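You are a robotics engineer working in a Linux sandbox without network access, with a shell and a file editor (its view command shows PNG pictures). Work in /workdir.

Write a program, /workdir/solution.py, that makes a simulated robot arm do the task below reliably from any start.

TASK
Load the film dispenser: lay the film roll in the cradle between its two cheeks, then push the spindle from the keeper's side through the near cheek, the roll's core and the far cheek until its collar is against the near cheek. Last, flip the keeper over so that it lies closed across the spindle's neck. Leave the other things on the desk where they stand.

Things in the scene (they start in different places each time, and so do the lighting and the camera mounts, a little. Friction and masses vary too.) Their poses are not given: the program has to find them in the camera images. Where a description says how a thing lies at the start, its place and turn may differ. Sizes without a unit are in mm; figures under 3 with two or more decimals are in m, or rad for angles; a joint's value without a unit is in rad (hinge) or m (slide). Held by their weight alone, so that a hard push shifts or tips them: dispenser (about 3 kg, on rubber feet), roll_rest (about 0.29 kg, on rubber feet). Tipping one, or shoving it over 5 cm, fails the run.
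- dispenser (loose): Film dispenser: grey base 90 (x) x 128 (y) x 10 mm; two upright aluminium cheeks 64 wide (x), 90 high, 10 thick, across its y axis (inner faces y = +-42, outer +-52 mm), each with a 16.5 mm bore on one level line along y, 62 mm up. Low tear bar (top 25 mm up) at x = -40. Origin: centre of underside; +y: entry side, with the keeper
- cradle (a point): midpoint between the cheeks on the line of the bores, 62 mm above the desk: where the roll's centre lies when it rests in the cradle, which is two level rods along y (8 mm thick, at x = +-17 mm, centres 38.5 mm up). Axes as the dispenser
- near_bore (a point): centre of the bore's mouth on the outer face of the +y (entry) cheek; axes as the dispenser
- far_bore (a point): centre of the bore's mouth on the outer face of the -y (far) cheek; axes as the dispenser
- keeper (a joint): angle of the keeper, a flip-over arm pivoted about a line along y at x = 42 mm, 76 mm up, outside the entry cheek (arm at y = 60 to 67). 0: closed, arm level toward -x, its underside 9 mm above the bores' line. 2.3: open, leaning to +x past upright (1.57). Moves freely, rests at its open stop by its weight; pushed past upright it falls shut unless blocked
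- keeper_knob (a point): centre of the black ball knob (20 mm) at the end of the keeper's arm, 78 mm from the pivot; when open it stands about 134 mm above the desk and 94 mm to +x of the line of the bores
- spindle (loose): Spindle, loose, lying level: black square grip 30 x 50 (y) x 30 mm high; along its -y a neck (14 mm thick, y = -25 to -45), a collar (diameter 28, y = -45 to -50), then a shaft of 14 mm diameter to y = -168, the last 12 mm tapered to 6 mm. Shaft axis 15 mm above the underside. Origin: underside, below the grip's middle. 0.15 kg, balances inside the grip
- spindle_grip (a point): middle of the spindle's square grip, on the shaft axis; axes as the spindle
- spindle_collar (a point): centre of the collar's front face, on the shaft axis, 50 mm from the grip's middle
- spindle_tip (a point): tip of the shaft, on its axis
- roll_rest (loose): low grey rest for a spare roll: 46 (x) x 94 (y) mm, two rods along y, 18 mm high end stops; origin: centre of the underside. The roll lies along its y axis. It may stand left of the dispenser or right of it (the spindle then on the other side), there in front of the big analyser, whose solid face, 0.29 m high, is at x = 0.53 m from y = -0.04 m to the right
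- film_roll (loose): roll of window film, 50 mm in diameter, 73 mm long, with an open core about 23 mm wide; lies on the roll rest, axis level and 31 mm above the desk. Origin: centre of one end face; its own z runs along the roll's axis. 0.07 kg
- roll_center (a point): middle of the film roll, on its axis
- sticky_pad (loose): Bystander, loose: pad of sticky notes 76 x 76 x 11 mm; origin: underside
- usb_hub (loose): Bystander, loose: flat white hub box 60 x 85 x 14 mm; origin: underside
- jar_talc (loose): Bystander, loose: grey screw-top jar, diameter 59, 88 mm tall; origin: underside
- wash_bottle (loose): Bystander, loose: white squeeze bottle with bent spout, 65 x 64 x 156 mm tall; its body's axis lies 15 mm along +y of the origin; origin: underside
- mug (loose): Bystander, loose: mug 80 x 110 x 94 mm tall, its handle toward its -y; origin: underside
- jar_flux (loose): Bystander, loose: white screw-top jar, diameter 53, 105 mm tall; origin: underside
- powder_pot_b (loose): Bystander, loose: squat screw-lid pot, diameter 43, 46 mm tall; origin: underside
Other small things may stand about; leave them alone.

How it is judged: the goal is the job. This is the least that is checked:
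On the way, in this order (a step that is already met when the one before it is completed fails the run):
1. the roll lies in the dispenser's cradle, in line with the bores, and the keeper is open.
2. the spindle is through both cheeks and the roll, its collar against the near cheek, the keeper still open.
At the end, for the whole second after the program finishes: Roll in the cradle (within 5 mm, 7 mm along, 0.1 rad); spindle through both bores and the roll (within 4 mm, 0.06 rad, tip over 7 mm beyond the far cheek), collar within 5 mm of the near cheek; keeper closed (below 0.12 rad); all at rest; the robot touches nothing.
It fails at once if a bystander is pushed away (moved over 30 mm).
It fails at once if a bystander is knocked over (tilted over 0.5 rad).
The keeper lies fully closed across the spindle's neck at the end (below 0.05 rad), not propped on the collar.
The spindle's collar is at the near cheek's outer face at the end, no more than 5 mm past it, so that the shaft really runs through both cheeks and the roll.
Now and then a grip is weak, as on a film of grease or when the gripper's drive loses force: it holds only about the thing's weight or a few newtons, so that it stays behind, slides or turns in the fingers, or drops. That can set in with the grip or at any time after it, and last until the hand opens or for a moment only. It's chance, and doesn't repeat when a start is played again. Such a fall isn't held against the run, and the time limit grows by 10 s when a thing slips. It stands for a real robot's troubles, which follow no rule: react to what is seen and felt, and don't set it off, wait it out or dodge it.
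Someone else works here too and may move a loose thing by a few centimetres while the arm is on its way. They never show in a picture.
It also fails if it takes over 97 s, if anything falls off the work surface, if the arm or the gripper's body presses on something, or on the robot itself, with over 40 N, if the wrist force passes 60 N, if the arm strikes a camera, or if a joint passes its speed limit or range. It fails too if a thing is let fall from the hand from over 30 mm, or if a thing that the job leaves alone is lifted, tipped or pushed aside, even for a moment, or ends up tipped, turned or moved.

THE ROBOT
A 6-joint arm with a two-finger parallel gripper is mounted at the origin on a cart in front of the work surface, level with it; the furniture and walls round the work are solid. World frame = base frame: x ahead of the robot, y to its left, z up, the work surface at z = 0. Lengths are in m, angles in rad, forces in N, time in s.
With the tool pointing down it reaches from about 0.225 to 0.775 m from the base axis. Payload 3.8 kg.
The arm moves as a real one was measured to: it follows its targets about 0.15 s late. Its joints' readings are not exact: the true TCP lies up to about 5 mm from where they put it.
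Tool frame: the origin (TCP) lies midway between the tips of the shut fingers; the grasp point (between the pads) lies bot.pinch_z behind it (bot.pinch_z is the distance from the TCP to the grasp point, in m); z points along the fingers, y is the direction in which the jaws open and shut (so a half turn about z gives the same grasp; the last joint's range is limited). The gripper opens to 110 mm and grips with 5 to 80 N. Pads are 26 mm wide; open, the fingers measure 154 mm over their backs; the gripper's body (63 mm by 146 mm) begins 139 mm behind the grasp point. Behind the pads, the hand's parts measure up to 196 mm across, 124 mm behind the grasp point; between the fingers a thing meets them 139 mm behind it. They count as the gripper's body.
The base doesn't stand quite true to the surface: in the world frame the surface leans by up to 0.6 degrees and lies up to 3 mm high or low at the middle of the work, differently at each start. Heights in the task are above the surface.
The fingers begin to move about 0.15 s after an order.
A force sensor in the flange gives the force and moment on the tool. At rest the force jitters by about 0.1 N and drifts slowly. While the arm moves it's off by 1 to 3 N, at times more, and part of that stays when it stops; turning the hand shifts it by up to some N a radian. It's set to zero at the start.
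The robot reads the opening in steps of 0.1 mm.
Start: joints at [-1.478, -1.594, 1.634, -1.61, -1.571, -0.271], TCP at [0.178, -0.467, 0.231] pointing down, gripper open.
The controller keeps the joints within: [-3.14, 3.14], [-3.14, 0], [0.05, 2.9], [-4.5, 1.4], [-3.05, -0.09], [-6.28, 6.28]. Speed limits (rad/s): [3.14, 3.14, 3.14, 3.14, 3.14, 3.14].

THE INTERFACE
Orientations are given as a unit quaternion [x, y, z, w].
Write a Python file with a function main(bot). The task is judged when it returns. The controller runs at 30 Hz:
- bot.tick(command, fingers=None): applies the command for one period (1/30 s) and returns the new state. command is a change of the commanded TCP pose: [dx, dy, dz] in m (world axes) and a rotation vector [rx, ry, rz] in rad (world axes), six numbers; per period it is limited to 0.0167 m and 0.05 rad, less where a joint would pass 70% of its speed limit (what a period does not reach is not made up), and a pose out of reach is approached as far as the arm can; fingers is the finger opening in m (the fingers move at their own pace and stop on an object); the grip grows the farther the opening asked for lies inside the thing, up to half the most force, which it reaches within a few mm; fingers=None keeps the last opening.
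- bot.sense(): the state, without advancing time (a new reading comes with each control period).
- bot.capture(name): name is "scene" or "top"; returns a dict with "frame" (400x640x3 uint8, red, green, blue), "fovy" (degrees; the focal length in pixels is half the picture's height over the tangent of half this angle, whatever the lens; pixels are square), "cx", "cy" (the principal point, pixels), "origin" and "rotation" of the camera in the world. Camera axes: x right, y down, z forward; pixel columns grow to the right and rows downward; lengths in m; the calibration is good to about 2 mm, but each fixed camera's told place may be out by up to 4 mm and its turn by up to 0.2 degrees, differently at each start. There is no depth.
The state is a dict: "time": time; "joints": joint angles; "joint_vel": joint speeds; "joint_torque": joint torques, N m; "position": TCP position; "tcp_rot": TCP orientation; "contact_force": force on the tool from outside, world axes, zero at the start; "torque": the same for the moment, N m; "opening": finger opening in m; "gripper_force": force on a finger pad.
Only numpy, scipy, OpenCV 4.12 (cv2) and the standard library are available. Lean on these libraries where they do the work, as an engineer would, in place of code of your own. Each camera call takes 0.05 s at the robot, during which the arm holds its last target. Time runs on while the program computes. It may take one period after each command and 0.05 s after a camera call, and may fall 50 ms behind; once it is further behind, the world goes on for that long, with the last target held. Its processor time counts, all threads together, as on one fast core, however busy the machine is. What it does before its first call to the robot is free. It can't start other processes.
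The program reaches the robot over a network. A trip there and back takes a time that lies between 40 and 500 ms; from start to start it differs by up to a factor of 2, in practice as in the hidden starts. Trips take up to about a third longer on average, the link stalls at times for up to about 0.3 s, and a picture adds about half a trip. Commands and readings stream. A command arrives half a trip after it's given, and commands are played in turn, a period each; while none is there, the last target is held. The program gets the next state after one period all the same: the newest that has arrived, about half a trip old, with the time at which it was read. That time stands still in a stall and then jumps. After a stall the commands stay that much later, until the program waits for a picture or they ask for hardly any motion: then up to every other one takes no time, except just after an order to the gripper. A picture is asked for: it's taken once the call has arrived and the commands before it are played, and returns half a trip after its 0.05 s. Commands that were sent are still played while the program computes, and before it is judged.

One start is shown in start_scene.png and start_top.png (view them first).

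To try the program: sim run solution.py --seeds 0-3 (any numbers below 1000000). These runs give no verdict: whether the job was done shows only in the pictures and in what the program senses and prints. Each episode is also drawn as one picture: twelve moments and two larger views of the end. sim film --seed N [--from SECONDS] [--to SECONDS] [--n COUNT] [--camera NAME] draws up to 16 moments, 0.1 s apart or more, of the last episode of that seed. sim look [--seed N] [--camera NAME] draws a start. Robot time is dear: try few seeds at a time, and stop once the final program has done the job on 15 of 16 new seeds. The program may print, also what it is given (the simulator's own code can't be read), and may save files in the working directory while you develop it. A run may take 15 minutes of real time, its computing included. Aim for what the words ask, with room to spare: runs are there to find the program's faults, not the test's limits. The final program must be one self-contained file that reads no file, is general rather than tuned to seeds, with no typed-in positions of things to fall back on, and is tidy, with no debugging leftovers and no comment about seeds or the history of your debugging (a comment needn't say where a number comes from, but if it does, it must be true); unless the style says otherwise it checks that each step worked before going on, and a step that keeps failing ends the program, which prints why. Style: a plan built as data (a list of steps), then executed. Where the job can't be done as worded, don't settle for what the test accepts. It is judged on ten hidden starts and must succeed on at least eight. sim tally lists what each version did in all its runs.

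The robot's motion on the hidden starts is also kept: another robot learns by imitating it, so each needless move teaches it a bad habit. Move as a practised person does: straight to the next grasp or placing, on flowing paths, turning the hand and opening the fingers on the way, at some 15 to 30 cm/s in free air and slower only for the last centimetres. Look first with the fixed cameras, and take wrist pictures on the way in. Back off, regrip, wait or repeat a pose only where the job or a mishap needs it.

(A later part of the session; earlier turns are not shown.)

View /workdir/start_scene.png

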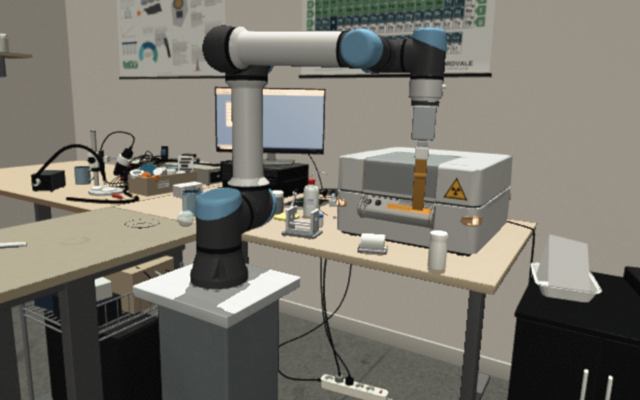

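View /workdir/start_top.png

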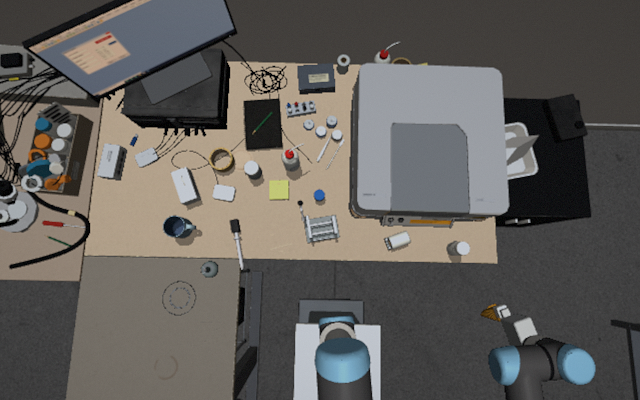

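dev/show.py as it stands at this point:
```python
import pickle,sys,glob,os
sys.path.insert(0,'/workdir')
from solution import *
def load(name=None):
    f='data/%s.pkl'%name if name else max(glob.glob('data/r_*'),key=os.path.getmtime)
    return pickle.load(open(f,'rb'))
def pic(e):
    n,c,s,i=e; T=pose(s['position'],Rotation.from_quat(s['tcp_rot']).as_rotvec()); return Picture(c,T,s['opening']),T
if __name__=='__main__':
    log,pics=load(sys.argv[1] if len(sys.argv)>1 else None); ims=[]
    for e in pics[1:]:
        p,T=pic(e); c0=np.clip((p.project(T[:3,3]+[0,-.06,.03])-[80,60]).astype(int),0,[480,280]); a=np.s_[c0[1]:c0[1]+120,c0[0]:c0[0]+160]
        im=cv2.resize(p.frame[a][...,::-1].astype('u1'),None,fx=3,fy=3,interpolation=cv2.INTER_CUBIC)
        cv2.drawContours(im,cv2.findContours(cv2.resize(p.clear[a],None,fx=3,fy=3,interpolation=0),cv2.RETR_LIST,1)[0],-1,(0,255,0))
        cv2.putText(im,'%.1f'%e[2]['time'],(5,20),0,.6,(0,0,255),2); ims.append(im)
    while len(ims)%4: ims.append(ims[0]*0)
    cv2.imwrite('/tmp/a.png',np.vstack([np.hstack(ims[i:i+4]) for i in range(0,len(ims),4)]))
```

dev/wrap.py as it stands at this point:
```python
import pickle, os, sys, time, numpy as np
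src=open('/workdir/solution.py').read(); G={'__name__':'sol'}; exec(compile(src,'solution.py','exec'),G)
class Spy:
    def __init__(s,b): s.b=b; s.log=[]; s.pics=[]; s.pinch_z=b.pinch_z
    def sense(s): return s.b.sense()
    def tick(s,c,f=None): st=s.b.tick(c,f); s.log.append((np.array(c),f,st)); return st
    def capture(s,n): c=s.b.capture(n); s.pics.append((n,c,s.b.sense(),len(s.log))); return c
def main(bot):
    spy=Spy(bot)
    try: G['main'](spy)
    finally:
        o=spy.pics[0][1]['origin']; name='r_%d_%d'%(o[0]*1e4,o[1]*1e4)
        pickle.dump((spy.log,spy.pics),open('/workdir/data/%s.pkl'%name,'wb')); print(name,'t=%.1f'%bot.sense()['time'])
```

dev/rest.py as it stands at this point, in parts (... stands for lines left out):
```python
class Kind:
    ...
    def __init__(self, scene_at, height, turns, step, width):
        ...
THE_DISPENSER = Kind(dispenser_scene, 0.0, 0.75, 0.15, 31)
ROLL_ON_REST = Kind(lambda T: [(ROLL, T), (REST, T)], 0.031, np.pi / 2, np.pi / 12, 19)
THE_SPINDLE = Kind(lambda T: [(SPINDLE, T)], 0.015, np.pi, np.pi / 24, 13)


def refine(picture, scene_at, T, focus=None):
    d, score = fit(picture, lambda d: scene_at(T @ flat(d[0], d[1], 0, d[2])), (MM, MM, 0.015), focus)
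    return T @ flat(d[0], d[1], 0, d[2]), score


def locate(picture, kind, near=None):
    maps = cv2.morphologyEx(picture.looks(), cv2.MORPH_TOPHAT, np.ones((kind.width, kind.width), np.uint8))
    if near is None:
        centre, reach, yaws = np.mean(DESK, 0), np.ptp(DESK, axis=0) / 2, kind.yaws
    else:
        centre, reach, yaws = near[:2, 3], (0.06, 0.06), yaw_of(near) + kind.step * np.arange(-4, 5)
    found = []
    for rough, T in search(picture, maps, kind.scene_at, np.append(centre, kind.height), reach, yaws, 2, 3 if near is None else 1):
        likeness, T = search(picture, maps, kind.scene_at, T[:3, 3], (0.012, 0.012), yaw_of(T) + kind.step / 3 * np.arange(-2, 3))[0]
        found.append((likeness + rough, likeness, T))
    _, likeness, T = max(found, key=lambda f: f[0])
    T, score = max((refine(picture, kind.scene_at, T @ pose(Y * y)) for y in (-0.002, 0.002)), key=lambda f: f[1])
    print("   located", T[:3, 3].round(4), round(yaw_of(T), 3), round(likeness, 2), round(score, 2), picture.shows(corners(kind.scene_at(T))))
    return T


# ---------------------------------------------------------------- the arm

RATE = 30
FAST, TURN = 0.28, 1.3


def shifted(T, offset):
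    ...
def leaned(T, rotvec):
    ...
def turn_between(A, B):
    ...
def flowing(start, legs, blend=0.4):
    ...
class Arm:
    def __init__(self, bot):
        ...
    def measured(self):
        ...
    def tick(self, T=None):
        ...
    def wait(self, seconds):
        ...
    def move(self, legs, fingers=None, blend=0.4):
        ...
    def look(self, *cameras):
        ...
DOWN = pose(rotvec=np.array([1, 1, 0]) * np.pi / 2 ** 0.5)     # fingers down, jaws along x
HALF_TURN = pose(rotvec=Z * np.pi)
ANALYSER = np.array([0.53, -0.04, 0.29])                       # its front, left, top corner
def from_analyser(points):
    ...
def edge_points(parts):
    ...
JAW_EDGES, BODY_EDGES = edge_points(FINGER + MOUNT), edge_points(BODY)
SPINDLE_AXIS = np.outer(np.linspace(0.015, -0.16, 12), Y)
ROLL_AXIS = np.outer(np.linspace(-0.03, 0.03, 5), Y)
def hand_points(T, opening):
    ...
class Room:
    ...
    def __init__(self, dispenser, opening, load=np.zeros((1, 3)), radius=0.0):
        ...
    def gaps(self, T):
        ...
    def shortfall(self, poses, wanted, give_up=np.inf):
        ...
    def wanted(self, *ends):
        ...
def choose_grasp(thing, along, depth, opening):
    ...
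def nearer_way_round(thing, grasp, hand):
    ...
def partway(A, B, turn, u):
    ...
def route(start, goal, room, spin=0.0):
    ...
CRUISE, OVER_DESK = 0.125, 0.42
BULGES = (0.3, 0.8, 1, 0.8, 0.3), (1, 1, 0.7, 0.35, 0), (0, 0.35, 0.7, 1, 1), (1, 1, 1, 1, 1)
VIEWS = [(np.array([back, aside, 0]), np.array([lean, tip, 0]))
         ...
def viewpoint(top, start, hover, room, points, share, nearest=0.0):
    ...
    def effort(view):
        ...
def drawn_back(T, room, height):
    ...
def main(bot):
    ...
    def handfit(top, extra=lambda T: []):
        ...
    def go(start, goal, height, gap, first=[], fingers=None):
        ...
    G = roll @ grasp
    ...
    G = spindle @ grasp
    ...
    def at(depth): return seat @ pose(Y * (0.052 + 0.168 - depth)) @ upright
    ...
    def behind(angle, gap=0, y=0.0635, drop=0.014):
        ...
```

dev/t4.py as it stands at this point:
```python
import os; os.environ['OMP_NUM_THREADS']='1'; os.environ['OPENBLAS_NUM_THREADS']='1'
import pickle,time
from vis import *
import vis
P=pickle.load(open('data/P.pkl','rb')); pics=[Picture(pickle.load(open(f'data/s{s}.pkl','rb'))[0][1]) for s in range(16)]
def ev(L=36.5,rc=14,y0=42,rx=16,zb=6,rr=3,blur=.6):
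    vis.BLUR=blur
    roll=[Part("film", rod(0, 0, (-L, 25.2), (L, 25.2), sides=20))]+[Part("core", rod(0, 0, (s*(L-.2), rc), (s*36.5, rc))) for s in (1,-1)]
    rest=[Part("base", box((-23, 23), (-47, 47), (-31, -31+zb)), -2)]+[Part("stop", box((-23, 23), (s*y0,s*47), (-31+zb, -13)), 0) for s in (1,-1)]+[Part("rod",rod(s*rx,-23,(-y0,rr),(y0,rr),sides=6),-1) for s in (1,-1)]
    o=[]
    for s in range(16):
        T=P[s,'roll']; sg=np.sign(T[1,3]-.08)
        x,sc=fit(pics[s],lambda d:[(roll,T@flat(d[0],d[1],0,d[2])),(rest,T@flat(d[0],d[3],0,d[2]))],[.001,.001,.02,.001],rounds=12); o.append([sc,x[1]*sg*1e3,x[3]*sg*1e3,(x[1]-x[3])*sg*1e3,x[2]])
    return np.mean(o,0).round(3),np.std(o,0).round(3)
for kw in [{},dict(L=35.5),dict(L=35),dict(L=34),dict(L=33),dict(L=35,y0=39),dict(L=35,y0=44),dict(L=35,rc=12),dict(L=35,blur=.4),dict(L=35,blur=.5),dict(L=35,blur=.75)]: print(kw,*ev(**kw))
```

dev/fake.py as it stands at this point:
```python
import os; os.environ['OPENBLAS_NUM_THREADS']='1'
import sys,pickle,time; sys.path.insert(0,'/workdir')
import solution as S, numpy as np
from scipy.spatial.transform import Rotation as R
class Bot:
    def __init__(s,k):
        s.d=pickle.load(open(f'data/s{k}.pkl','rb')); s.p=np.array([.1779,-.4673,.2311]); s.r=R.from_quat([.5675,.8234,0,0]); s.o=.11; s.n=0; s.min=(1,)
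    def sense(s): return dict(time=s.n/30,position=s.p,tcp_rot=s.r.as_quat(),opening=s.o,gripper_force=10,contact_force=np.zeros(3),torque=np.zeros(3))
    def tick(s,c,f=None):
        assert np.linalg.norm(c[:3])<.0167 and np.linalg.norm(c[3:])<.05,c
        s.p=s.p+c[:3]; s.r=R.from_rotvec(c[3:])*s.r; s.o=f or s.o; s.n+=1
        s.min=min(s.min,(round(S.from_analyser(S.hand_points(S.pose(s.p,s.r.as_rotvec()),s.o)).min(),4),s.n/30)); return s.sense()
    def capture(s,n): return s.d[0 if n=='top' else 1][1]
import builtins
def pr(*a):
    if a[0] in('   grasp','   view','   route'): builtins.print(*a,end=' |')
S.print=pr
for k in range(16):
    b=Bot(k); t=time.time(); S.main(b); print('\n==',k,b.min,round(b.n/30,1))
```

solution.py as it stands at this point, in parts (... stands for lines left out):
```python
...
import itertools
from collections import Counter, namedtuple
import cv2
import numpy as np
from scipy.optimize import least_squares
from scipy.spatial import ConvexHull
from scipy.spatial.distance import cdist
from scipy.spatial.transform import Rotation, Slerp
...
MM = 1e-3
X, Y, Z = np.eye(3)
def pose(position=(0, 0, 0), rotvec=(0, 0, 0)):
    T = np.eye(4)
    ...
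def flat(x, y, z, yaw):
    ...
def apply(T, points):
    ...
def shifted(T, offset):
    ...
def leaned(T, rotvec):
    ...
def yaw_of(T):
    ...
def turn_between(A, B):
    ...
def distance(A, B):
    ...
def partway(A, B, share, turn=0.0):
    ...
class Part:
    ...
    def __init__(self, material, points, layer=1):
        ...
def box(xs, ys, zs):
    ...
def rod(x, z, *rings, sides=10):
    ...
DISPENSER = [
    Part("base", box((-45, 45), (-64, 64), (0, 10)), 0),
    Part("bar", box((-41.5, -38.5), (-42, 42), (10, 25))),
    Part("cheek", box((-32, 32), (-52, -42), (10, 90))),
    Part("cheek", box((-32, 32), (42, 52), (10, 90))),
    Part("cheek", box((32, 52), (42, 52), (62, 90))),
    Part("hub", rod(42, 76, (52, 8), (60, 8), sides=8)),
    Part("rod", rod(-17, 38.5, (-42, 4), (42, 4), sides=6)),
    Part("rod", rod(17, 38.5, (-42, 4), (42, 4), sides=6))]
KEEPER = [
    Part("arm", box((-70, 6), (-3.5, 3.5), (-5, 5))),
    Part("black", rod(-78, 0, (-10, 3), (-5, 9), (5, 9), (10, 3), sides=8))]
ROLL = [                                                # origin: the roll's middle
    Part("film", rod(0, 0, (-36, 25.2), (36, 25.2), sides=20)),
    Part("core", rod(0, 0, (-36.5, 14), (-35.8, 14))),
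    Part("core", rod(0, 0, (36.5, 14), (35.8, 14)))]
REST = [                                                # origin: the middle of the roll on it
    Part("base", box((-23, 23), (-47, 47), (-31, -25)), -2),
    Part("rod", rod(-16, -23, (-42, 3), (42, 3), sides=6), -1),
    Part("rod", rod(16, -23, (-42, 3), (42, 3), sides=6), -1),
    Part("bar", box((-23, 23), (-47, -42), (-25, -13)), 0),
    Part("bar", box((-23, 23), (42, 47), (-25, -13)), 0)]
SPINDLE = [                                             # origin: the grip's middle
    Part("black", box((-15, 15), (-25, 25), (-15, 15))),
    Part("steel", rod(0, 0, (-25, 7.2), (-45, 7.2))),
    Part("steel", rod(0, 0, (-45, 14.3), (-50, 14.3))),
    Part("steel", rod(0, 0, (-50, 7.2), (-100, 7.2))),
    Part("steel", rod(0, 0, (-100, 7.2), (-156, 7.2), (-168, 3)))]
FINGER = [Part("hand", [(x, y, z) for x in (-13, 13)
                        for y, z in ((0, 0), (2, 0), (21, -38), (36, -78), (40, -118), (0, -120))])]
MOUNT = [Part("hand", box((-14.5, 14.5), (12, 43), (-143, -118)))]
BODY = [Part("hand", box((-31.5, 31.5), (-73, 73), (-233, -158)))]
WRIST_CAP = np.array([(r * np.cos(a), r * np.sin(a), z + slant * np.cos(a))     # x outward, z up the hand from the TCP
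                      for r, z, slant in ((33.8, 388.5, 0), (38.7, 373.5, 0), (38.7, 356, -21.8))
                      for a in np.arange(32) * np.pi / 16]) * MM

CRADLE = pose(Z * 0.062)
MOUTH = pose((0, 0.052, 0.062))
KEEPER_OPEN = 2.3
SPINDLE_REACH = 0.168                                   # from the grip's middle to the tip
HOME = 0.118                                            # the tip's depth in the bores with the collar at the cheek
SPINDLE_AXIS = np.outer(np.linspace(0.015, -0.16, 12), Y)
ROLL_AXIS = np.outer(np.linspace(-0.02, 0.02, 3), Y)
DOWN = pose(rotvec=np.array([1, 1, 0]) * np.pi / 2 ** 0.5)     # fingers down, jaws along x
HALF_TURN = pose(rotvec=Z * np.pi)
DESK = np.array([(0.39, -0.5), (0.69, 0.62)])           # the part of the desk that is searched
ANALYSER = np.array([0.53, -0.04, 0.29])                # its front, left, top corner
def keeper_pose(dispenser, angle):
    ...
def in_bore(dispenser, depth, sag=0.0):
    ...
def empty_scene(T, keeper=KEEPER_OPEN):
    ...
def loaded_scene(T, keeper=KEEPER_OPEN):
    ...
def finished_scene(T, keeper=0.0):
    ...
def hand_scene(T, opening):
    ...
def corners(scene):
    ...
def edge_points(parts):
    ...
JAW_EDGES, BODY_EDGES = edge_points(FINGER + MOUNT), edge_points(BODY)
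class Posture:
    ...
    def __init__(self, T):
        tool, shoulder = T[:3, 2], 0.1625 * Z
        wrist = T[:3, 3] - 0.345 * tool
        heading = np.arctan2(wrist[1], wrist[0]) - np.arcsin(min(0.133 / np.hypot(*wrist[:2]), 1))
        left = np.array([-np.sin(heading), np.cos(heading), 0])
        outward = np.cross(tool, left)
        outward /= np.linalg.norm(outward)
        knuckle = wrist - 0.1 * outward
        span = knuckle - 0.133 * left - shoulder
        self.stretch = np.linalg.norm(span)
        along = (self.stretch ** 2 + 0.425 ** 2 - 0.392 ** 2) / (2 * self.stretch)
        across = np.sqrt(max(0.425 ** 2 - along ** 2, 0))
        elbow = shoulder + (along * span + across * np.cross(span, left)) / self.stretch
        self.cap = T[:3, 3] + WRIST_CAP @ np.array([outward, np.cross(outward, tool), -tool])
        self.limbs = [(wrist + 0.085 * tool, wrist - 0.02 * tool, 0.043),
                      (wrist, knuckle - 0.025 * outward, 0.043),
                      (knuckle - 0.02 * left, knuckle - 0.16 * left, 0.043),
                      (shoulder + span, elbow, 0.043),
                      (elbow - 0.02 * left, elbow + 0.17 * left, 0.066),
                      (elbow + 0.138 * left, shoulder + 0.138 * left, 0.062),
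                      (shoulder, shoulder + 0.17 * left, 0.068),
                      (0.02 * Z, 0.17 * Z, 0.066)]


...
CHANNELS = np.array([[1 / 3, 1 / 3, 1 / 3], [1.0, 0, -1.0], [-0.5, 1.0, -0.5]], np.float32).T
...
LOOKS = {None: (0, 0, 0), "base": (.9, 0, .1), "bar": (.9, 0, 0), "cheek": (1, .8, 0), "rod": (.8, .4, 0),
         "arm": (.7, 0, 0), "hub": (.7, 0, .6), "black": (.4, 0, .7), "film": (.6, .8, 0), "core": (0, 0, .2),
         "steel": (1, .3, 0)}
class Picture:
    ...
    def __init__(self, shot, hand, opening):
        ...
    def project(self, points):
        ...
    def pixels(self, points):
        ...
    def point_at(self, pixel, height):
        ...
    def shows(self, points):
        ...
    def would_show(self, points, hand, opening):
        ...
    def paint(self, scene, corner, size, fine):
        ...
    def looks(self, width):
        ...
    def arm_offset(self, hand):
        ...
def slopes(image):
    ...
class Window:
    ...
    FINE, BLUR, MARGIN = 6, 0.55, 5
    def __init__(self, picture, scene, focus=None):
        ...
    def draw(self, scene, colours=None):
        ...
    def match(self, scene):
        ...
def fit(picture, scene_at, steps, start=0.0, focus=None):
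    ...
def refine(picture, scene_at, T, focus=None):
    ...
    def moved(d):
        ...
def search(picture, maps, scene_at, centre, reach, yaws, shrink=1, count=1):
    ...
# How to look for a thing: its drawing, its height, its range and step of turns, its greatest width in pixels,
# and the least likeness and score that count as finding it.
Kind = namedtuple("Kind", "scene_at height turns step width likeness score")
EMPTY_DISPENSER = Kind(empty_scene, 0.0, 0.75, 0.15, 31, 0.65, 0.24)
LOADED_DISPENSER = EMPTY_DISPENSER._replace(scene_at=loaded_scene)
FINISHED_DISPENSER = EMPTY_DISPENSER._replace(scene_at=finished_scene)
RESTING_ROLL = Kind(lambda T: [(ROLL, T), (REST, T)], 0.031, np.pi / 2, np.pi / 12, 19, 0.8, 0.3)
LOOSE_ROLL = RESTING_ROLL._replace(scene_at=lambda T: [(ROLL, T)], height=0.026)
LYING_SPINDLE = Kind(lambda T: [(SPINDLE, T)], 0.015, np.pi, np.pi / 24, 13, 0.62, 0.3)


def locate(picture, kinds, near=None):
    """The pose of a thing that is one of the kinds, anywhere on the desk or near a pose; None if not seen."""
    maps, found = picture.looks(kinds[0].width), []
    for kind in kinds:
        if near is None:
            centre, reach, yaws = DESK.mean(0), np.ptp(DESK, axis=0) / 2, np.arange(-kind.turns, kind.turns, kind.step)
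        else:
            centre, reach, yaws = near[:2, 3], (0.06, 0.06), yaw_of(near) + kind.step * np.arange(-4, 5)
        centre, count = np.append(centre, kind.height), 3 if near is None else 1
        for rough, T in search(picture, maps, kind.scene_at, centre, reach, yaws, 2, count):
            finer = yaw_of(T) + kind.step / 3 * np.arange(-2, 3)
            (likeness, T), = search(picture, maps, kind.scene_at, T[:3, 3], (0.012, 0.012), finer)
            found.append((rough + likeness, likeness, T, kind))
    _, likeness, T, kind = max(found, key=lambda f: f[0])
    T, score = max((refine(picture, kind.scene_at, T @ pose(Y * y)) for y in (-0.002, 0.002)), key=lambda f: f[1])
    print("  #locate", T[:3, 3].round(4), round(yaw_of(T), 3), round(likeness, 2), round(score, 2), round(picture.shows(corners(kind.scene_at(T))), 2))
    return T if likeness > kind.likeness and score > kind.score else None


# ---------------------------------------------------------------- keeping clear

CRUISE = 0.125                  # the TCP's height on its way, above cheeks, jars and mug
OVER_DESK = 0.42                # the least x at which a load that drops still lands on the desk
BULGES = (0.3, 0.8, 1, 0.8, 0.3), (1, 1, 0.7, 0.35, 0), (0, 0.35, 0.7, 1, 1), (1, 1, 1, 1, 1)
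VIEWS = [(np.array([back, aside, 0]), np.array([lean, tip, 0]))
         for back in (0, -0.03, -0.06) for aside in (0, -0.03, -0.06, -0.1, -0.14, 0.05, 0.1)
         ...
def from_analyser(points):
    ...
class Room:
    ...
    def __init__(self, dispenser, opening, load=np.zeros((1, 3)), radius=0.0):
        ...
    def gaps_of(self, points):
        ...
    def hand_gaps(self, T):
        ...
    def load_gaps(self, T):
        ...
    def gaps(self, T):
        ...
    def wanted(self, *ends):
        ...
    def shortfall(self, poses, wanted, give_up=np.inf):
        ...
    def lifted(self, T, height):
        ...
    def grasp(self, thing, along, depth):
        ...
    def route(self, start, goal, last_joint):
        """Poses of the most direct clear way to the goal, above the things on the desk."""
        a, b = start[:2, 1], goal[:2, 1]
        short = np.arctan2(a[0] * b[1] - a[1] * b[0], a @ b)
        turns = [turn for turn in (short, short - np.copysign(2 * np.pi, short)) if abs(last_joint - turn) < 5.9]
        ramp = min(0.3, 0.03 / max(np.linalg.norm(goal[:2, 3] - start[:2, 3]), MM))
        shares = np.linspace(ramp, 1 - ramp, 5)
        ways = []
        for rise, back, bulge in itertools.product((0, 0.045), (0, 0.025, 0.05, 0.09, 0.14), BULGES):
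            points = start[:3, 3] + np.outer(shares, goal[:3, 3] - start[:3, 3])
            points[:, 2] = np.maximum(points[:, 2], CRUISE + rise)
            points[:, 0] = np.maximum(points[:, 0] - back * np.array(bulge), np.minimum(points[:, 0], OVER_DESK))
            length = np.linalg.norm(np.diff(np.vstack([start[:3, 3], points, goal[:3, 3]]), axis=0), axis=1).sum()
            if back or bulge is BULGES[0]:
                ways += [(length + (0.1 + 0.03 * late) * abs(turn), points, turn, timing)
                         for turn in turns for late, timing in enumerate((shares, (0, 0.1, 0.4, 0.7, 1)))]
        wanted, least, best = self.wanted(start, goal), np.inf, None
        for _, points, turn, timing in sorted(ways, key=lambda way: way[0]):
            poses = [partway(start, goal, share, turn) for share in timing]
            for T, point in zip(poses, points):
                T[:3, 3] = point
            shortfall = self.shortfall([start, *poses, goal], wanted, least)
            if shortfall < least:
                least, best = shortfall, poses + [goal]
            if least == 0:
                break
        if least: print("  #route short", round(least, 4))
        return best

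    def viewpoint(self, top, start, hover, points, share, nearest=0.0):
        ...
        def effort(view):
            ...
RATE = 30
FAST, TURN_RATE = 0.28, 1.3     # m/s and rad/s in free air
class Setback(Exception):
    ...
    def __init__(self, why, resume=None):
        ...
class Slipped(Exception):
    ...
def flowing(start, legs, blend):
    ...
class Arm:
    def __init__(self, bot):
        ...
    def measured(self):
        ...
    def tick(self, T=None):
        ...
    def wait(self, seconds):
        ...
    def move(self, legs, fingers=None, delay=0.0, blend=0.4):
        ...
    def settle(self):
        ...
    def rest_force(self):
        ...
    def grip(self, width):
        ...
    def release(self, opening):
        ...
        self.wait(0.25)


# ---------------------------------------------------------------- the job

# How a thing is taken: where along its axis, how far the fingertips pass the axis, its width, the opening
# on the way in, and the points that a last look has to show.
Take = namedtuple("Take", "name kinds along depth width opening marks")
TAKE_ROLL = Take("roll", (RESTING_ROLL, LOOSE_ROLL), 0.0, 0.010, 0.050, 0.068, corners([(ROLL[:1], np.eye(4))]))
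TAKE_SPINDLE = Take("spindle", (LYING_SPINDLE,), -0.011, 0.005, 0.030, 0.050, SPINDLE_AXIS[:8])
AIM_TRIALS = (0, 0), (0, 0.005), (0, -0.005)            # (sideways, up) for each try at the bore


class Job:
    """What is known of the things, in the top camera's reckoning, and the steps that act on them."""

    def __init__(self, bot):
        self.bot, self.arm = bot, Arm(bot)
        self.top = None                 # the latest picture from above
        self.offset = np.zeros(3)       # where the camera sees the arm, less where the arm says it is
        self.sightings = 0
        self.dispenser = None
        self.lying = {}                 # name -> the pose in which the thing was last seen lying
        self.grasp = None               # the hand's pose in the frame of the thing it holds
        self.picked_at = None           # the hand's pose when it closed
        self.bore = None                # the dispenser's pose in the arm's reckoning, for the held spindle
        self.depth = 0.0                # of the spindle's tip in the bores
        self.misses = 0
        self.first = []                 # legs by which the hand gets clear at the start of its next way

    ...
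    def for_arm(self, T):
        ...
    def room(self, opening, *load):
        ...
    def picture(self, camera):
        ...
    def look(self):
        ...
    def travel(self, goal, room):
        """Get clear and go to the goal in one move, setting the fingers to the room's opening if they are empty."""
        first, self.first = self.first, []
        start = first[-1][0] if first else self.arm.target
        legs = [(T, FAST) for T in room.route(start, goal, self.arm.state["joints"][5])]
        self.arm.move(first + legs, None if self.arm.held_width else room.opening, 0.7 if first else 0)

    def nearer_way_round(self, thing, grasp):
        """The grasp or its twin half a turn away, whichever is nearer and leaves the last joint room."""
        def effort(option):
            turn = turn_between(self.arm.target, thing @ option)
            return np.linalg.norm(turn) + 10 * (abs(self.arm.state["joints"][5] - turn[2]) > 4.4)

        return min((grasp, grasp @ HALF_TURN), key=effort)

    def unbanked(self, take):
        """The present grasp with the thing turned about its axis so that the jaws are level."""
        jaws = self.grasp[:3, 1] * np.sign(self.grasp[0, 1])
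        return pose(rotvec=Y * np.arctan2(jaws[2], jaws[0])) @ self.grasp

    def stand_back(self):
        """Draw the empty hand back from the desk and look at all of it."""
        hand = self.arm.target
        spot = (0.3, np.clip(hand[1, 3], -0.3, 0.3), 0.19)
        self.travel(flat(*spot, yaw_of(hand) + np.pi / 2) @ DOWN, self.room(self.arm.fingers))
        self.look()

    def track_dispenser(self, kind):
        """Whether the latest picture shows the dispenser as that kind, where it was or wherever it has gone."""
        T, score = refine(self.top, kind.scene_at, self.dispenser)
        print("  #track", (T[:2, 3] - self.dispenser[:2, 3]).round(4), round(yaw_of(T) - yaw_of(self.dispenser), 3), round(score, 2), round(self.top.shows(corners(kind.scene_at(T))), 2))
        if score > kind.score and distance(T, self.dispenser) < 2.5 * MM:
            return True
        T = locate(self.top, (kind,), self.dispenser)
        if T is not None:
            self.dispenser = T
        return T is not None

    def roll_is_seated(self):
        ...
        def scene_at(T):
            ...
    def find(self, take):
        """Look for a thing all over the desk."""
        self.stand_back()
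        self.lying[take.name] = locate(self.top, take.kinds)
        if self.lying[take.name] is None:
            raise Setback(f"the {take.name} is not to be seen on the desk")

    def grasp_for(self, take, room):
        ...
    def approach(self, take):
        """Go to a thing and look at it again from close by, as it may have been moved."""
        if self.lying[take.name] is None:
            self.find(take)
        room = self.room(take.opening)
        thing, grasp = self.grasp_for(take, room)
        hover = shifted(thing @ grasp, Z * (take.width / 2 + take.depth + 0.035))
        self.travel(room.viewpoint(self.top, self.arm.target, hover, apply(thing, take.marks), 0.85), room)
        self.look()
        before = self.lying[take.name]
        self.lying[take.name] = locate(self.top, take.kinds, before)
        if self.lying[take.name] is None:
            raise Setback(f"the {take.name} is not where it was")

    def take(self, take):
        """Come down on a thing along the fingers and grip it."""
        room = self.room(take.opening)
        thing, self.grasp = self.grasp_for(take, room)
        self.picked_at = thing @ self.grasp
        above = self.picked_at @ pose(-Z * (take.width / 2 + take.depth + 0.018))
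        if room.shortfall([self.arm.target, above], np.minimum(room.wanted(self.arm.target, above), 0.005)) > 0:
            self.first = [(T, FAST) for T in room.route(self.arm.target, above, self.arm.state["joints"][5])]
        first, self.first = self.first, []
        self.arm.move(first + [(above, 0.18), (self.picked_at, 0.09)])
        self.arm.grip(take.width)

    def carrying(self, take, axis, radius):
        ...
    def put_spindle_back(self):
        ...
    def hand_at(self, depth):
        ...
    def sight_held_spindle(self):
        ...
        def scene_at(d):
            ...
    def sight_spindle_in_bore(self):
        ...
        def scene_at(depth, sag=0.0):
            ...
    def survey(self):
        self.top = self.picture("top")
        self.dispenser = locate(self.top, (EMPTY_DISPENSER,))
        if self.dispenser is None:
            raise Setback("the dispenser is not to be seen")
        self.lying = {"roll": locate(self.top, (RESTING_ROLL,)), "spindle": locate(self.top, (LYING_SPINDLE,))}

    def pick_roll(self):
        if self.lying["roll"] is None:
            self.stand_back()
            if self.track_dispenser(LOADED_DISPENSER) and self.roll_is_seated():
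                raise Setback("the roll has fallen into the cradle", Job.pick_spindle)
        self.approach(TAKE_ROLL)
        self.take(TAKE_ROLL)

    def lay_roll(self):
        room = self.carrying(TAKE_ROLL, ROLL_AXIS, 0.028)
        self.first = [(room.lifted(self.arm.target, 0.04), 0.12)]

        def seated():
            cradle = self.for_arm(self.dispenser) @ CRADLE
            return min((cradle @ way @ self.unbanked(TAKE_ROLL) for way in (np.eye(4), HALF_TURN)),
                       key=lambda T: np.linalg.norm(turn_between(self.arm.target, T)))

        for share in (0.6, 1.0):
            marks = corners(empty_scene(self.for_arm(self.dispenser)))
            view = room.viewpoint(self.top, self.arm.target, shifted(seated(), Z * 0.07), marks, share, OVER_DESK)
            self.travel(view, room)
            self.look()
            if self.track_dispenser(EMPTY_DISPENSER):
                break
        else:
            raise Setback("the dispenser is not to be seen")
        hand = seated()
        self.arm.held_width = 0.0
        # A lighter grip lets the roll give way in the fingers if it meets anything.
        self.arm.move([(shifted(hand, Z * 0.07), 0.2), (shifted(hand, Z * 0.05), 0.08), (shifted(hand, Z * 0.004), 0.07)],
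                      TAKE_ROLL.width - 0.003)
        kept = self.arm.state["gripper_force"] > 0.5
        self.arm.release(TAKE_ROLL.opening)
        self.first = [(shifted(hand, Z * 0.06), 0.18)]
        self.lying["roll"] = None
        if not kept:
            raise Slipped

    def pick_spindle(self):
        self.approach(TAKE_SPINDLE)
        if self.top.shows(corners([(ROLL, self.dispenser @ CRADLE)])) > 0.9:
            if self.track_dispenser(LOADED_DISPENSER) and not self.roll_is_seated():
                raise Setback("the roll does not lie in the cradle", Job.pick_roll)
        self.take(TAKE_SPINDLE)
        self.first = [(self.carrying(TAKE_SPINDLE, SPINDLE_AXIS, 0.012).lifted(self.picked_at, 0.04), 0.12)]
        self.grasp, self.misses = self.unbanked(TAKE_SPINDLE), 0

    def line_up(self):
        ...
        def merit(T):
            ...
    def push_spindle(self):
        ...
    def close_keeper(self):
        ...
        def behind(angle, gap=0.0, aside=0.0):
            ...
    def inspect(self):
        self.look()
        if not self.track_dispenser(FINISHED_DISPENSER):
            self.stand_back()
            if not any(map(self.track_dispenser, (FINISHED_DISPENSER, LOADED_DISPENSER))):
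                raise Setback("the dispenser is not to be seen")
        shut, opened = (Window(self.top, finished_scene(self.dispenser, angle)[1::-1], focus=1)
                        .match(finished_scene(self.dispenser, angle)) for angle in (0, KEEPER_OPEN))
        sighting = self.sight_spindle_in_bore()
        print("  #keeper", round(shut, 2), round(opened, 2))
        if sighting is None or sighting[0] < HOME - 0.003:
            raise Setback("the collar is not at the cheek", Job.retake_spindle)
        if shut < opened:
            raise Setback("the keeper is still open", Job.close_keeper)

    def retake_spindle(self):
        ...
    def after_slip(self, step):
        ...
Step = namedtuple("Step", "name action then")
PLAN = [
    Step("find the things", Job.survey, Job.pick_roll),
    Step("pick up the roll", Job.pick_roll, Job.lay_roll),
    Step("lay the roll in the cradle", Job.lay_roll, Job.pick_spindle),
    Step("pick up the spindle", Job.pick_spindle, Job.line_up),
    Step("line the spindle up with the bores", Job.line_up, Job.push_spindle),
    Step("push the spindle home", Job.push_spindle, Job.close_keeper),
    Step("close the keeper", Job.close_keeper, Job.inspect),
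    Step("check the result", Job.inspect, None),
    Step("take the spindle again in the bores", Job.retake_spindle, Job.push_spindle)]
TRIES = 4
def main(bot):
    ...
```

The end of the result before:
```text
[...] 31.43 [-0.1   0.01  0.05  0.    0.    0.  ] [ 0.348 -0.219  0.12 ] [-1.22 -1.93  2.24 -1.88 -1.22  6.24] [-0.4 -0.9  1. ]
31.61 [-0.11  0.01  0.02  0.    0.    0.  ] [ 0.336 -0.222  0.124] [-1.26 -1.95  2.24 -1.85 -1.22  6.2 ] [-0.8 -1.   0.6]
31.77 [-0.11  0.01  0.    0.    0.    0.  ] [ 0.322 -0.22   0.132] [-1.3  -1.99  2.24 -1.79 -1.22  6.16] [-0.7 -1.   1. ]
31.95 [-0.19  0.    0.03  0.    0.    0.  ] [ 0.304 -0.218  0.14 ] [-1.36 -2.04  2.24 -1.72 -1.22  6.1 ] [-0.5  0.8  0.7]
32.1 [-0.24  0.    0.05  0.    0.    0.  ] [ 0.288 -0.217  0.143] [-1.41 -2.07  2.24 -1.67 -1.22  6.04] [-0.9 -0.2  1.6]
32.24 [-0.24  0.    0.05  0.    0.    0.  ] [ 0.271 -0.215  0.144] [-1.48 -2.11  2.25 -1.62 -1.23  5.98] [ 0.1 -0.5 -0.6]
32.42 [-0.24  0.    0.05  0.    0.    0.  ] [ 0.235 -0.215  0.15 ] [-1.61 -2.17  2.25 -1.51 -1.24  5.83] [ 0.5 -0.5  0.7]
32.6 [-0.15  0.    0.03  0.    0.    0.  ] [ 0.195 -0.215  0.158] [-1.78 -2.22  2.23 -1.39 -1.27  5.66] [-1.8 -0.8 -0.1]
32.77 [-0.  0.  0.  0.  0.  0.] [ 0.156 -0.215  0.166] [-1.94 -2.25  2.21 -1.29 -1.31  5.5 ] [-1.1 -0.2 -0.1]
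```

```bash
cd /workdir; cat > dev/ed.py <<'E'
def edit(*pairs,f='/workdir/solution.py'):
    s=open(f).read()
    for a,b in pairs:
        if isinstance(a,tuple):
            i=s.index(a[0]); j=s.index(a[1],i); s=s[:i]+b+s[j:]
        else:
            assert s.count(a)==1,(s.count(a),a); s=s.replace(a,b)
    open(f,'w').write(s)
E
python3 - <<'E'
import sys; sys.path.insert(0,'dev')
from ed import edit
edit((('WRIST_CAP = ','CRADLE ='),'''WRIST_CAP = np.array([(x + r * np.cos(a), r * np.sin(a), z + slant * np.cos(a))     # x outward, z up from the TCP
                      for x, r, z, slant in ((-1.8, 34.8, 391.7, -1.4), (0, 36, 383.7, 0), (0, 39.1, 361, -17.2))
                      for a in np.arange(32) * np.pi / 16]) * MM

'''),
('''        heading = np.arctan2(wrist[1], wrist[0]) - np.arcsin(min(0.133 / np.hypot(*wrist[:2]), 1))
        left = np.array([-np.sin(heading), np.cos(heading), 0])''','''        self.heading = np.arctan2(wrist[1], wrist[0]) - np.arcsin(min(0.133 / np.hypot(*wrist[:2]), 1))
        left = np.array([-np.sin(self.heading), np.cos(self.heading), 0])'''),
('''        turns = [turn for turn in (short, short - np.copysign(2 * np.pi, short)) if abs(last_joint - turn) < 5.9]
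''','''        last_joint += Posture(goal).heading - Posture(start).heading
        turns = [turn for turn in (short, short - np.copysign(2 * np.pi, short)) if abs(last_joint - turn) < 5.7]
'''),
(('    def nearer_way_round','    def unbanked'),'''    def nearer_way_round(self, thing, grasp):
        """The grasp or its twin half a turn away, whichever is nearer to the hand."""
        return min((grasp, grasp @ HALF_TURN), key=lambda g: np.linalg.norm(turn_between(self.arm.target, thing @ g)))

'''),
("    def unbanked(self, take):","    def unbanked(self):"),("self.unbanked(TAKE_ROLL)","self.unbanked()"),("self.unbanked(TAKE_SPINDLE)","self.unbanked()"),
('''        hand = self.arm.target
        spot = (0.3, np.clip(hand[1, 3], -0.3, 0.3), 0.19)
        self.travel(flat(*spot, yaw_of(hand) + np.pi / 2) @ DOWN, self.room(self.arm.fingers))''',
'''        spot = pose((0.3, np.clip(self.arm.target[1, 3], -0.3, 0.3), 0.19))
        self.travel(spot @ self.nearer_way_round(spot, DOWN), self.room(self.arm.fingers))'''),
(('def locate(','# ---------------------------------------------------------------- keeping'),'''def locate(picture, kind, near=None):
    """The pose of a thing, anywhere on the desk or near a pose; None if it is not seen."""
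    if near is None:
        centre, reach, yaws = DESK.mean(0), np.ptp(DESK, axis=0) / 2, np.arange(-kind.turns, kind.turns, kind.step)
    else:
        centre, reach, yaws = near[:2, 3], (0.06, 0.06), yaw_of(near) + kind.step * np.arange(-4, 5)
    maps, centre, found = picture.looks(kind.width), np.append(centre, kind.height), []
    for rough, T in search(picture, maps, kind.scene_at, centre, reach, yaws, 2, 3 if near is None else 1):
        finer = yaw_of(T) + kind.step / 3 * np.arange(-2, 3)
        (likeness, T), = search(picture, maps, kind.scene_at, T[:3, 3], (0.012, 0.012), finer)
        found.append((rough + likeness, likeness, T))
    _, likeness, T = max(found, key=lambda f: f[0])
    T, score = max((refine(picture, kind.scene_at, T @ pose(Y * y)) for y in (-0.002, 0.002)), key=lambda f: f[1])
    print("  #locate", T[:3, 3].round(4), round(yaw_of(T), 3), round(likeness, 2), round(score, 2), round(picture.shows(corners(kind.scene_at(T))), 2), np.round([f[0] / 2 for f in found], 2))
    return T if score > kind.score and likeness > (kind.likeness if near is None else 0.5) else None


'''),
("height=0.026)","height=0.028)"),
("locate(self.top, (kind,), self.dispenser)","locate(self.top, kind, self.dispenser)"),
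('"name kinds along','"name along'),('"roll", (RESTING_ROLL, LOOSE_ROLL), ','"roll", '),('"spindle", (LYING_SPINDLE,), ','"spindle", '),
('''        self.lying = {} ''','''        self.kinds = {"roll": RESTING_ROLL, "spindle": LYING_SPINDLE}
        self.lying = {} '''),
('''        """Look for a thing all over the desk."""
        self.stand_back()
        self.lying[take.name] = locate(self.top, take.kinds)''','''        """Look for a thing all over the desk in the latest picture."""
        self.lying[take.name] = locate(self.top, self.kinds[take.name])'''),
('''        if self.lying[take.name] is None:
            self.find(take)
        room''','''        room'''),
('''        before = self.lying[take.name]
        self.lying[take.name] = locate(self.top, take.kinds, before)''','''        self.lying[take.name] = locate(self.top, self.kinds[take.name], self.lying[take.name])'''),
("locate(self.top, (EMPTY_DISPENSER,))","locate(self.top, EMPTY_DISPENSER)"),
('''{"roll": locate(self.top, (RESTING_ROLL,)), "spindle": locate(self.top, (LYING_SPINDLE,))}''','''{name: locate(self.top, kind) for name, kind in self.kinds.items()}'''),
('''cradle", Job.pick_spindle)
        self.approach(TAKE_ROLL)
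        self.take(TAKE_ROLL)
''','''cradle", Job.pick_spindle)
            self.find(TAKE_ROLL)
        self.approach(TAKE_ROLL)
        self.take(TAKE_ROLL)
'''),
('''        self.arm.grip(take.width)

''','''        self.arm.grip(take.width)

'''),
('''    def lay_roll(self):
''','''    def lay_roll(self):
        self.kinds["roll"], self.lying["roll"] = LOOSE_ROLL, None
'''),
('''        self.lying["roll"] = None
        if not kept''','''        if not kept'''),
('''    def pick_spindle(self):
''','''    def pick_spindle(self):
        if self.lying["spindle"] is None:
            self.stand_back()
            self.find(TAKE_SPINDLE)
'''),
('''        shut, opened = (Window(self.top, finished_scene(self.dispenser, angle)[1::-1], focus=1)
                        .match(finished_scene(self.dispenser, angle)) for angle in (0, KEEPER_OPEN))
''','''        window = Window(self.top, finished_scene(self.dispenser, KEEPER_OPEN))
        shut, opened = (window.match(finished_scene(self.dispenser, angle)) for angle in (0, KEEPER_OPEN))
'''),
("shifted(hand, Z * 0.004), 0.07)","shifted(hand, Z * 0.005), 0.07)"),
)
E
cat > dev/t7.py <<'E'
import os; os.environ['OPENBLAS_NUM_THREADS']='1'
from show import *
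for k in range(16):
    d=pickle.load(open(f'data/s{k}.pkl','rb')); t=Picture(d[0][1],pose((.178,-.467,.231))@DOWN,.11); locate(t,LOOSE_ROLL)
E
python3 dev/t7.py; sim run dev/wrap.py --seeds 5,8,12,1
```

```text
  #locate [0.5663 0.3735 0.028 ] -0.117 0.89 0.42 1.0 [0.88 0.83 0.79]
  #locate [ 0.4714 -0.0111  0.028 ] 0.289 0.89 0.36 1.0 [0.9  0.82 0.79]
  #locate [0.5121 0.4099 0.028 ] -0.037 0.85 0.46 1.0 [0.85 0.85 0.77]
  #locate [ 0.4378 -0.0509  0.028 ] -0.05 0.9 0.4 1.0 [0.9  0.84 0.77]
  #locate [ 0.4352 -0.0286  0.028 ] -0.048 0.89 0.39 1.0 [0.89 0.87 0.8 ]
  #locate [ 0.4822 -0.1349  0.028 ] -0.058 0.89 0.41 1.0 [0.89 0.87 0.73]
  #locate [0.4948 0.4455 0.028 ] -0.395 0.92 0.51 1.0 [0.91 0.86 0.81]
  #locate [0.4894 0.3181 0.028 ] -0.189 0.92 0.49 1.0 [0.92 0.86 0.79]
  #locate [ 0.4766 -0.2227  0.028 ] -0.25 0.91 0.42 1.0 [0.91 0.87 0.79]
  #locate [0.5016 0.4863 0.028 ] -0.396 0.9 0.46 1.0 [0.89 0.86 0.8 ]
  #locate [0.5434 0.3913 0.028 ] -0.011 0.89 0.49 1.0 [0.89 0.83 0.8 ]
  #locate [ 0.4804 -0.1517  0.028 ] 0.114 0.85 0.4 1.0 [0.86 0.82 0.81]
  #locate [0.5317 0.392  0.028 ] -0.311 0.92 0.51 1.0 [0.92 0.87 0.79]
  #locate [ 0.4811 -0.1736  0.028 ] -0.336 0.9 0.45 1.0 [0.91 0.83 0.78]
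  #locate [0.4661 0.4356 0.028 ] 0.122 0.89 0.43 1.0 [0.88 0.83 0.8 ]
  #locate [ 0.4537 -0.1522  0.028 ] 0.049 0.89 0.44 1.0 [0.89 0.87 0.78]
seed 5: ran (29.25 s, 1.13 s of it while the program computed)
  peaks (forces smoothed over 0.04 s; joint_speed as a share of its limit): {'wrist_N': 15.3, 'joint_speed': 0.44}
  printed:
      #locate [0.5664 0.1136 0.    ] -0.086 0.86 0.43 1.0 [0.87 0.66 0.59]
      #locate [ 0.482  -0.1341  0.031 ] -0.065 0.93 0.57 1.0 [0.93 0.83 0.67]
      #locate [0.4302 0.3533 0.015 ] 1.233 0.9 0.52 1.0 [0.9  0.71 0.6 ]
      #grasp 0.0 -0.35
      #look 3.2 [-3.2 -2.3 -0. ]
      #locate [ 0.483  -0.1343  0.031 ] -0.043 0.77 0.48 1.0 [0.78]
      #grasp 0.0 -0.4
      #look 7.7 [-3.5 -2.7  0. ]
      #track [-0.0003  0.0003] -0.011 0.37 0.77
      #grasp 0.0 0.0
      #look 11.9 [ 2.2 -2.2  0. ]
      #locate [0.4295 0.3537 0.015 ] 1.232 0.87 0.52 0.96 [0.88]
      #track [ 0.0002 -0.0002] 0.002 0.43 1.0
      #seated [-0.0002 -0.0025] -0.006 0.45 0.3
      #grasp 0.0 0.0
      #look 16.0 [-0.4 -4.3  0. ]
      #track [ 0.0002 -0.0002] 0.002 0.43 1.0
      #seated [-0.0002 -0.0025] -0.009 0.46 0.3
      #held [-2.8  1. ] 0.56 0.62 0.028
      #d 90.1 [0.9 0.5 1.1] [0. 0. 0.]
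      #pushed 24.0 True 0.117 0.1197 [ 0.8  5.2 -0.8] [0. 0. 0.]
      #look 27.7 [ 1.7 -2.1  0. ]
      #track [0.0003 0.0022] 0.002 0.44 1.0
      #in bore 0.1152 0.34
      #keeper 0.37 0.28
    The dispenser is loaded.
    r_3773_752 t=27.9
seed 8: ran (29.65 s, 1.36 s of it while the program computed)
  peaks (forces smoothed over 0.04 s; joint_speed as a share of its limit): {'wrist_N': 17.61, 'joint_speed': 0.42}; upsets: ['spindle was moved 16 mm at 10.8 s']
  printed:
      #locate [0.5327 0.0764 0.    ] 0.218 0.93 0.42 1.0 [0.94 0.65 0.62]
      #locate [ 0.4768 -0.2223  0.031 ] -0.252 0.93 0.55 1.0 [0.94 0.81 0.77]
      #locate [0.4705 0.3958 0.015 ] -0.584 0.86 0.57 1.0 [0.85 0.74 0.56]
      #grasp 0.1 -0.25
      #look 3.2 [-5.3 -4.8  0. ]
      #locate [ 0.4771 -0.2223  0.031 ] -0.247 0.88 0.48 0.92 [0.89]
      #grasp 0.0 -0.35
      #look 7.6 [-2.2 -3.7  0. ]
      #track [0.0007 0.0002] -0.0 0.45 0.72
      #grasp 0.0 0.0
      #look 11.7 [ 1.6 -3.7  0. ]
      #locate [0.4797 0.4084 0.015 ] -0.588 0.73 0.48 0.85 [0.72]
      #track [0.0007 0.0003] 0.0 0.45 1.0
      #seated [-0.0005  0.0008] -0.003 0.44 0.33
      #grasp 0.0 0.0
      #look 15.7 [ 1.5 -1.9 -0. ]
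      #track [0.0006 0.0003] 0.0 0.44 1.0
      #seated [-0.0004  0.0009] -0.0 0.45 0.33
      #held [-3.9  0. ] 0.44 1.0 0.0279
      #d 37.6 [1.3 0.7 0.6] [ 0.1 -0.   0. ]
      #d 55.6 [ 1.3 -0.3  0.6] [0.3 0.  0. ]
      #d 113.7 [1.8 0.8 0.5] [0.4 0.  0. ]
      #d 116.4 [2.7 0.9 0.7] [ 0.8 -0.   0. ]
      #d 118.1 [2.2 0.6 0.4] [1.3 0.  0. ]
      #d 122.1 [0.3 3.6 1.1] [ 1.5 -0.   0. ]
      #pushed 24.5 True 0.1192 0.1222 [0.2 5.3 1.4] [ 1.5 -0.   0. ]
      #look 28.0 [ 4.1 -1.1  0. ]
      #track [0.0001 0.003 ] 0.003 0.43 1.0
      #locate [0.5335 0.0765 0.    ] 0.219 0.94 0.43 1.0 [0.94]
      #in bore 0.1185 0.34
      #keeper 0.43 0.33
    The dispenser is loaded.
    r_3809_961 t=28.3
seed 12: ran (34.13 s, 1.58 s of it while the program computed)
  peaks (forces smoothed over 0.04 s; joint_speed as a share of its limit): {'wrist_N': 15.97, 'joint_speed': 0.33}
  printed:
      #locate [0.5256 0.0926 0.    ] -0.139 0.87 0.31 1.0 [0.87 0.63 0.56]
      #locate [0.5314 0.391  0.031 ] -0.312 0.96 0.56 1.0 [0.94 0.81 0.74]
      #locate [ 0.4854 -0.3952  0.015 ] -2.487 0.87 0.6 1.0 [0.87 0.7  0.59]
      #grasp 0.0 0.0
      #look 4.6 [-1.4 -2.6 -0. ]
      #locate [0.5314 0.391  0.031 ] -0.309 0.98 0.56 1.0 [0.98]
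      #grasp 0.0 0.0
      #look 9.2 [-1.1  1.1  0. ]
      #track [-0.0016  0.0004] -0.011 0.42 0.77
      #grasp 0.25 0.05
      #look 14.1 [-5.1  2.6  0. ]
      #locate [ 0.486  -0.3967  0.015 ] -2.482 0.76 0.53 0.96 [0.77]
      #track [-0.0016  0.    ] -0.005 0.42 1.0
      #seated [-0.0025 -0.0023] 0.001 0.41 0.27
      #grasp 0.35 0.0
      #look 19.8 [ 0.4 -1.4  0. ]
      #track [-0.0013  0.0005] -0.006 0.46 0.56
      #seated [-0.0011 -0.0024] -0.015 0.47 0.35
      #held [-2.1 -0.8] 0.5 0.88 0.0279
      #d 97.1 [-1.5  0.5 -0.5] [-0.1  0.   0. ]
      #d 102.8 [-1.   0.6 -0.6] [-0.2  0.   0. ]
      #d 108.4 [-0.9  0.5 -0.7] [-0.3  0.   0. ]
      #d 113.7 [-0.9  0.5 -0.7] [-0.3  0.   0. ]
      #d 116.5 [-0.9  0.7 -1.4] [-0.3  0.  -0.1]
      #d 118.5 [-1.1  0.5 -1. ] [-0.4  0.  -0.1]
      #d 120.6 [-0.9  0.4 -0.9] [-0.4  0.  -0.1]
      #d 122.6 [-0.6  1.9 -1. ] [-0.4  0.  -0.1]
      #pushed 28.7 True 0.1209 0.1231 [ 0.1  5.8 -1.9] [-0.4  0.  -0.2]
      #look 32.4 [1.5 0.8 0. ]
      #track [0.0028 0.0032] -0.078 0.24 1.0
      #locate [0.5306 0.0945 0.    ] -0.259 0.94 0.44 1.0 [0.94]
      #in bore 0.117 0.38
      #keeper 0.44 0.34
    The dispenser is loaded.
    r_3733_864 t=32.8
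seed 1: ran (32.31 s, 1.42 s of it while the program computed)
  peaks (forces smoothed over 0.04 s; joint_speed as a share of its limit): {'wrist_N': 15.95, 'joint_speed': 0.36}
  printed:
      #locate [0.5706 0.0666 0.    ] 0.313 0.91 0.41 1.0 [0.93 0.61 0.61]
      #locate [0.5682 0.3726 0.031 ] -0.109 0.95 0.44 1.0 [0.93 0.8  0.76]
      #locate [ 0.4725 -0.1514  0.015 ] 0.109 0.91 0.59 1.0 [0.9  0.74 0.63]
      #grasp 0.0 0.0
      #look 4.6 [-2.6 -0.2  0. ]
      #locate [0.5684 0.3726 0.031 ] -0.113 0.91 0.42 0.84 [0.92]
      #grasp 0.0 0.0
      #look 9.4 [-3.2  3.9  0. ]
      #track [0.0006 0.    ] 0.001 0.41 0.77
      #grasp -0.1 -0.15
      #look 13.6 [-4.6  3.3  0. ]
      #locate [ 0.4726 -0.1514  0.015 ] 0.117 0.65 0.44 0.47 [0.67]
      #track [-0.     -0.0001] 0.001 0.48 1.0
      #seated [ 0.0002 -0.0005] 0.012 0.5 0.31
      #grasp 0.0 -0.2
      #look 18.4 [-1.6  0.5  0. ]
      #track [-0.     -0.0001] 0.001 0.48 1.0
      #seated [ 0.0002 -0.0006] 0.017 0.5 0.31
      #held [-3.  -2.6] 0.38 1.0 0.0297
      #d 113.7 [1.4 0.3 0.1] [ 0.2 -0.   0. ]
      #d 116.5 [1.9 0.3 0. ] [ 0.5 -0.   0. ]
      #d 118.5 [ 1.7  0.  -0.2] [ 0.7 -0.   0. ]
      #pushed 27.0 True 0.1193 0.1222 [0.4 5.5 1. ] [0.9 0.  0. ]
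      #look 30.6 [0.4 2.4 0. ]
      #track [-0.0015  0.0024] 0.006 0.47 1.0
      #locate [0.5705 0.0663 0.    ] 0.321 0.93 0.46 1.0 [0.94]
      #in bore 0.1178 0.3
      #keeper 0.46 0.38
    The dispenser is loaded.
    r_4131_892 t=30.9
seed 1 drawn, picture: /workdir/pics/film_28_1.png
seed 5 drawn, picture: /workdir/pics/film_28_5.png
seed 8 drawn, picture: /workdir/pics/film_28_8.png
seed 12 drawn, picture: /workdir/pics/film_28_12.png
4 run
```

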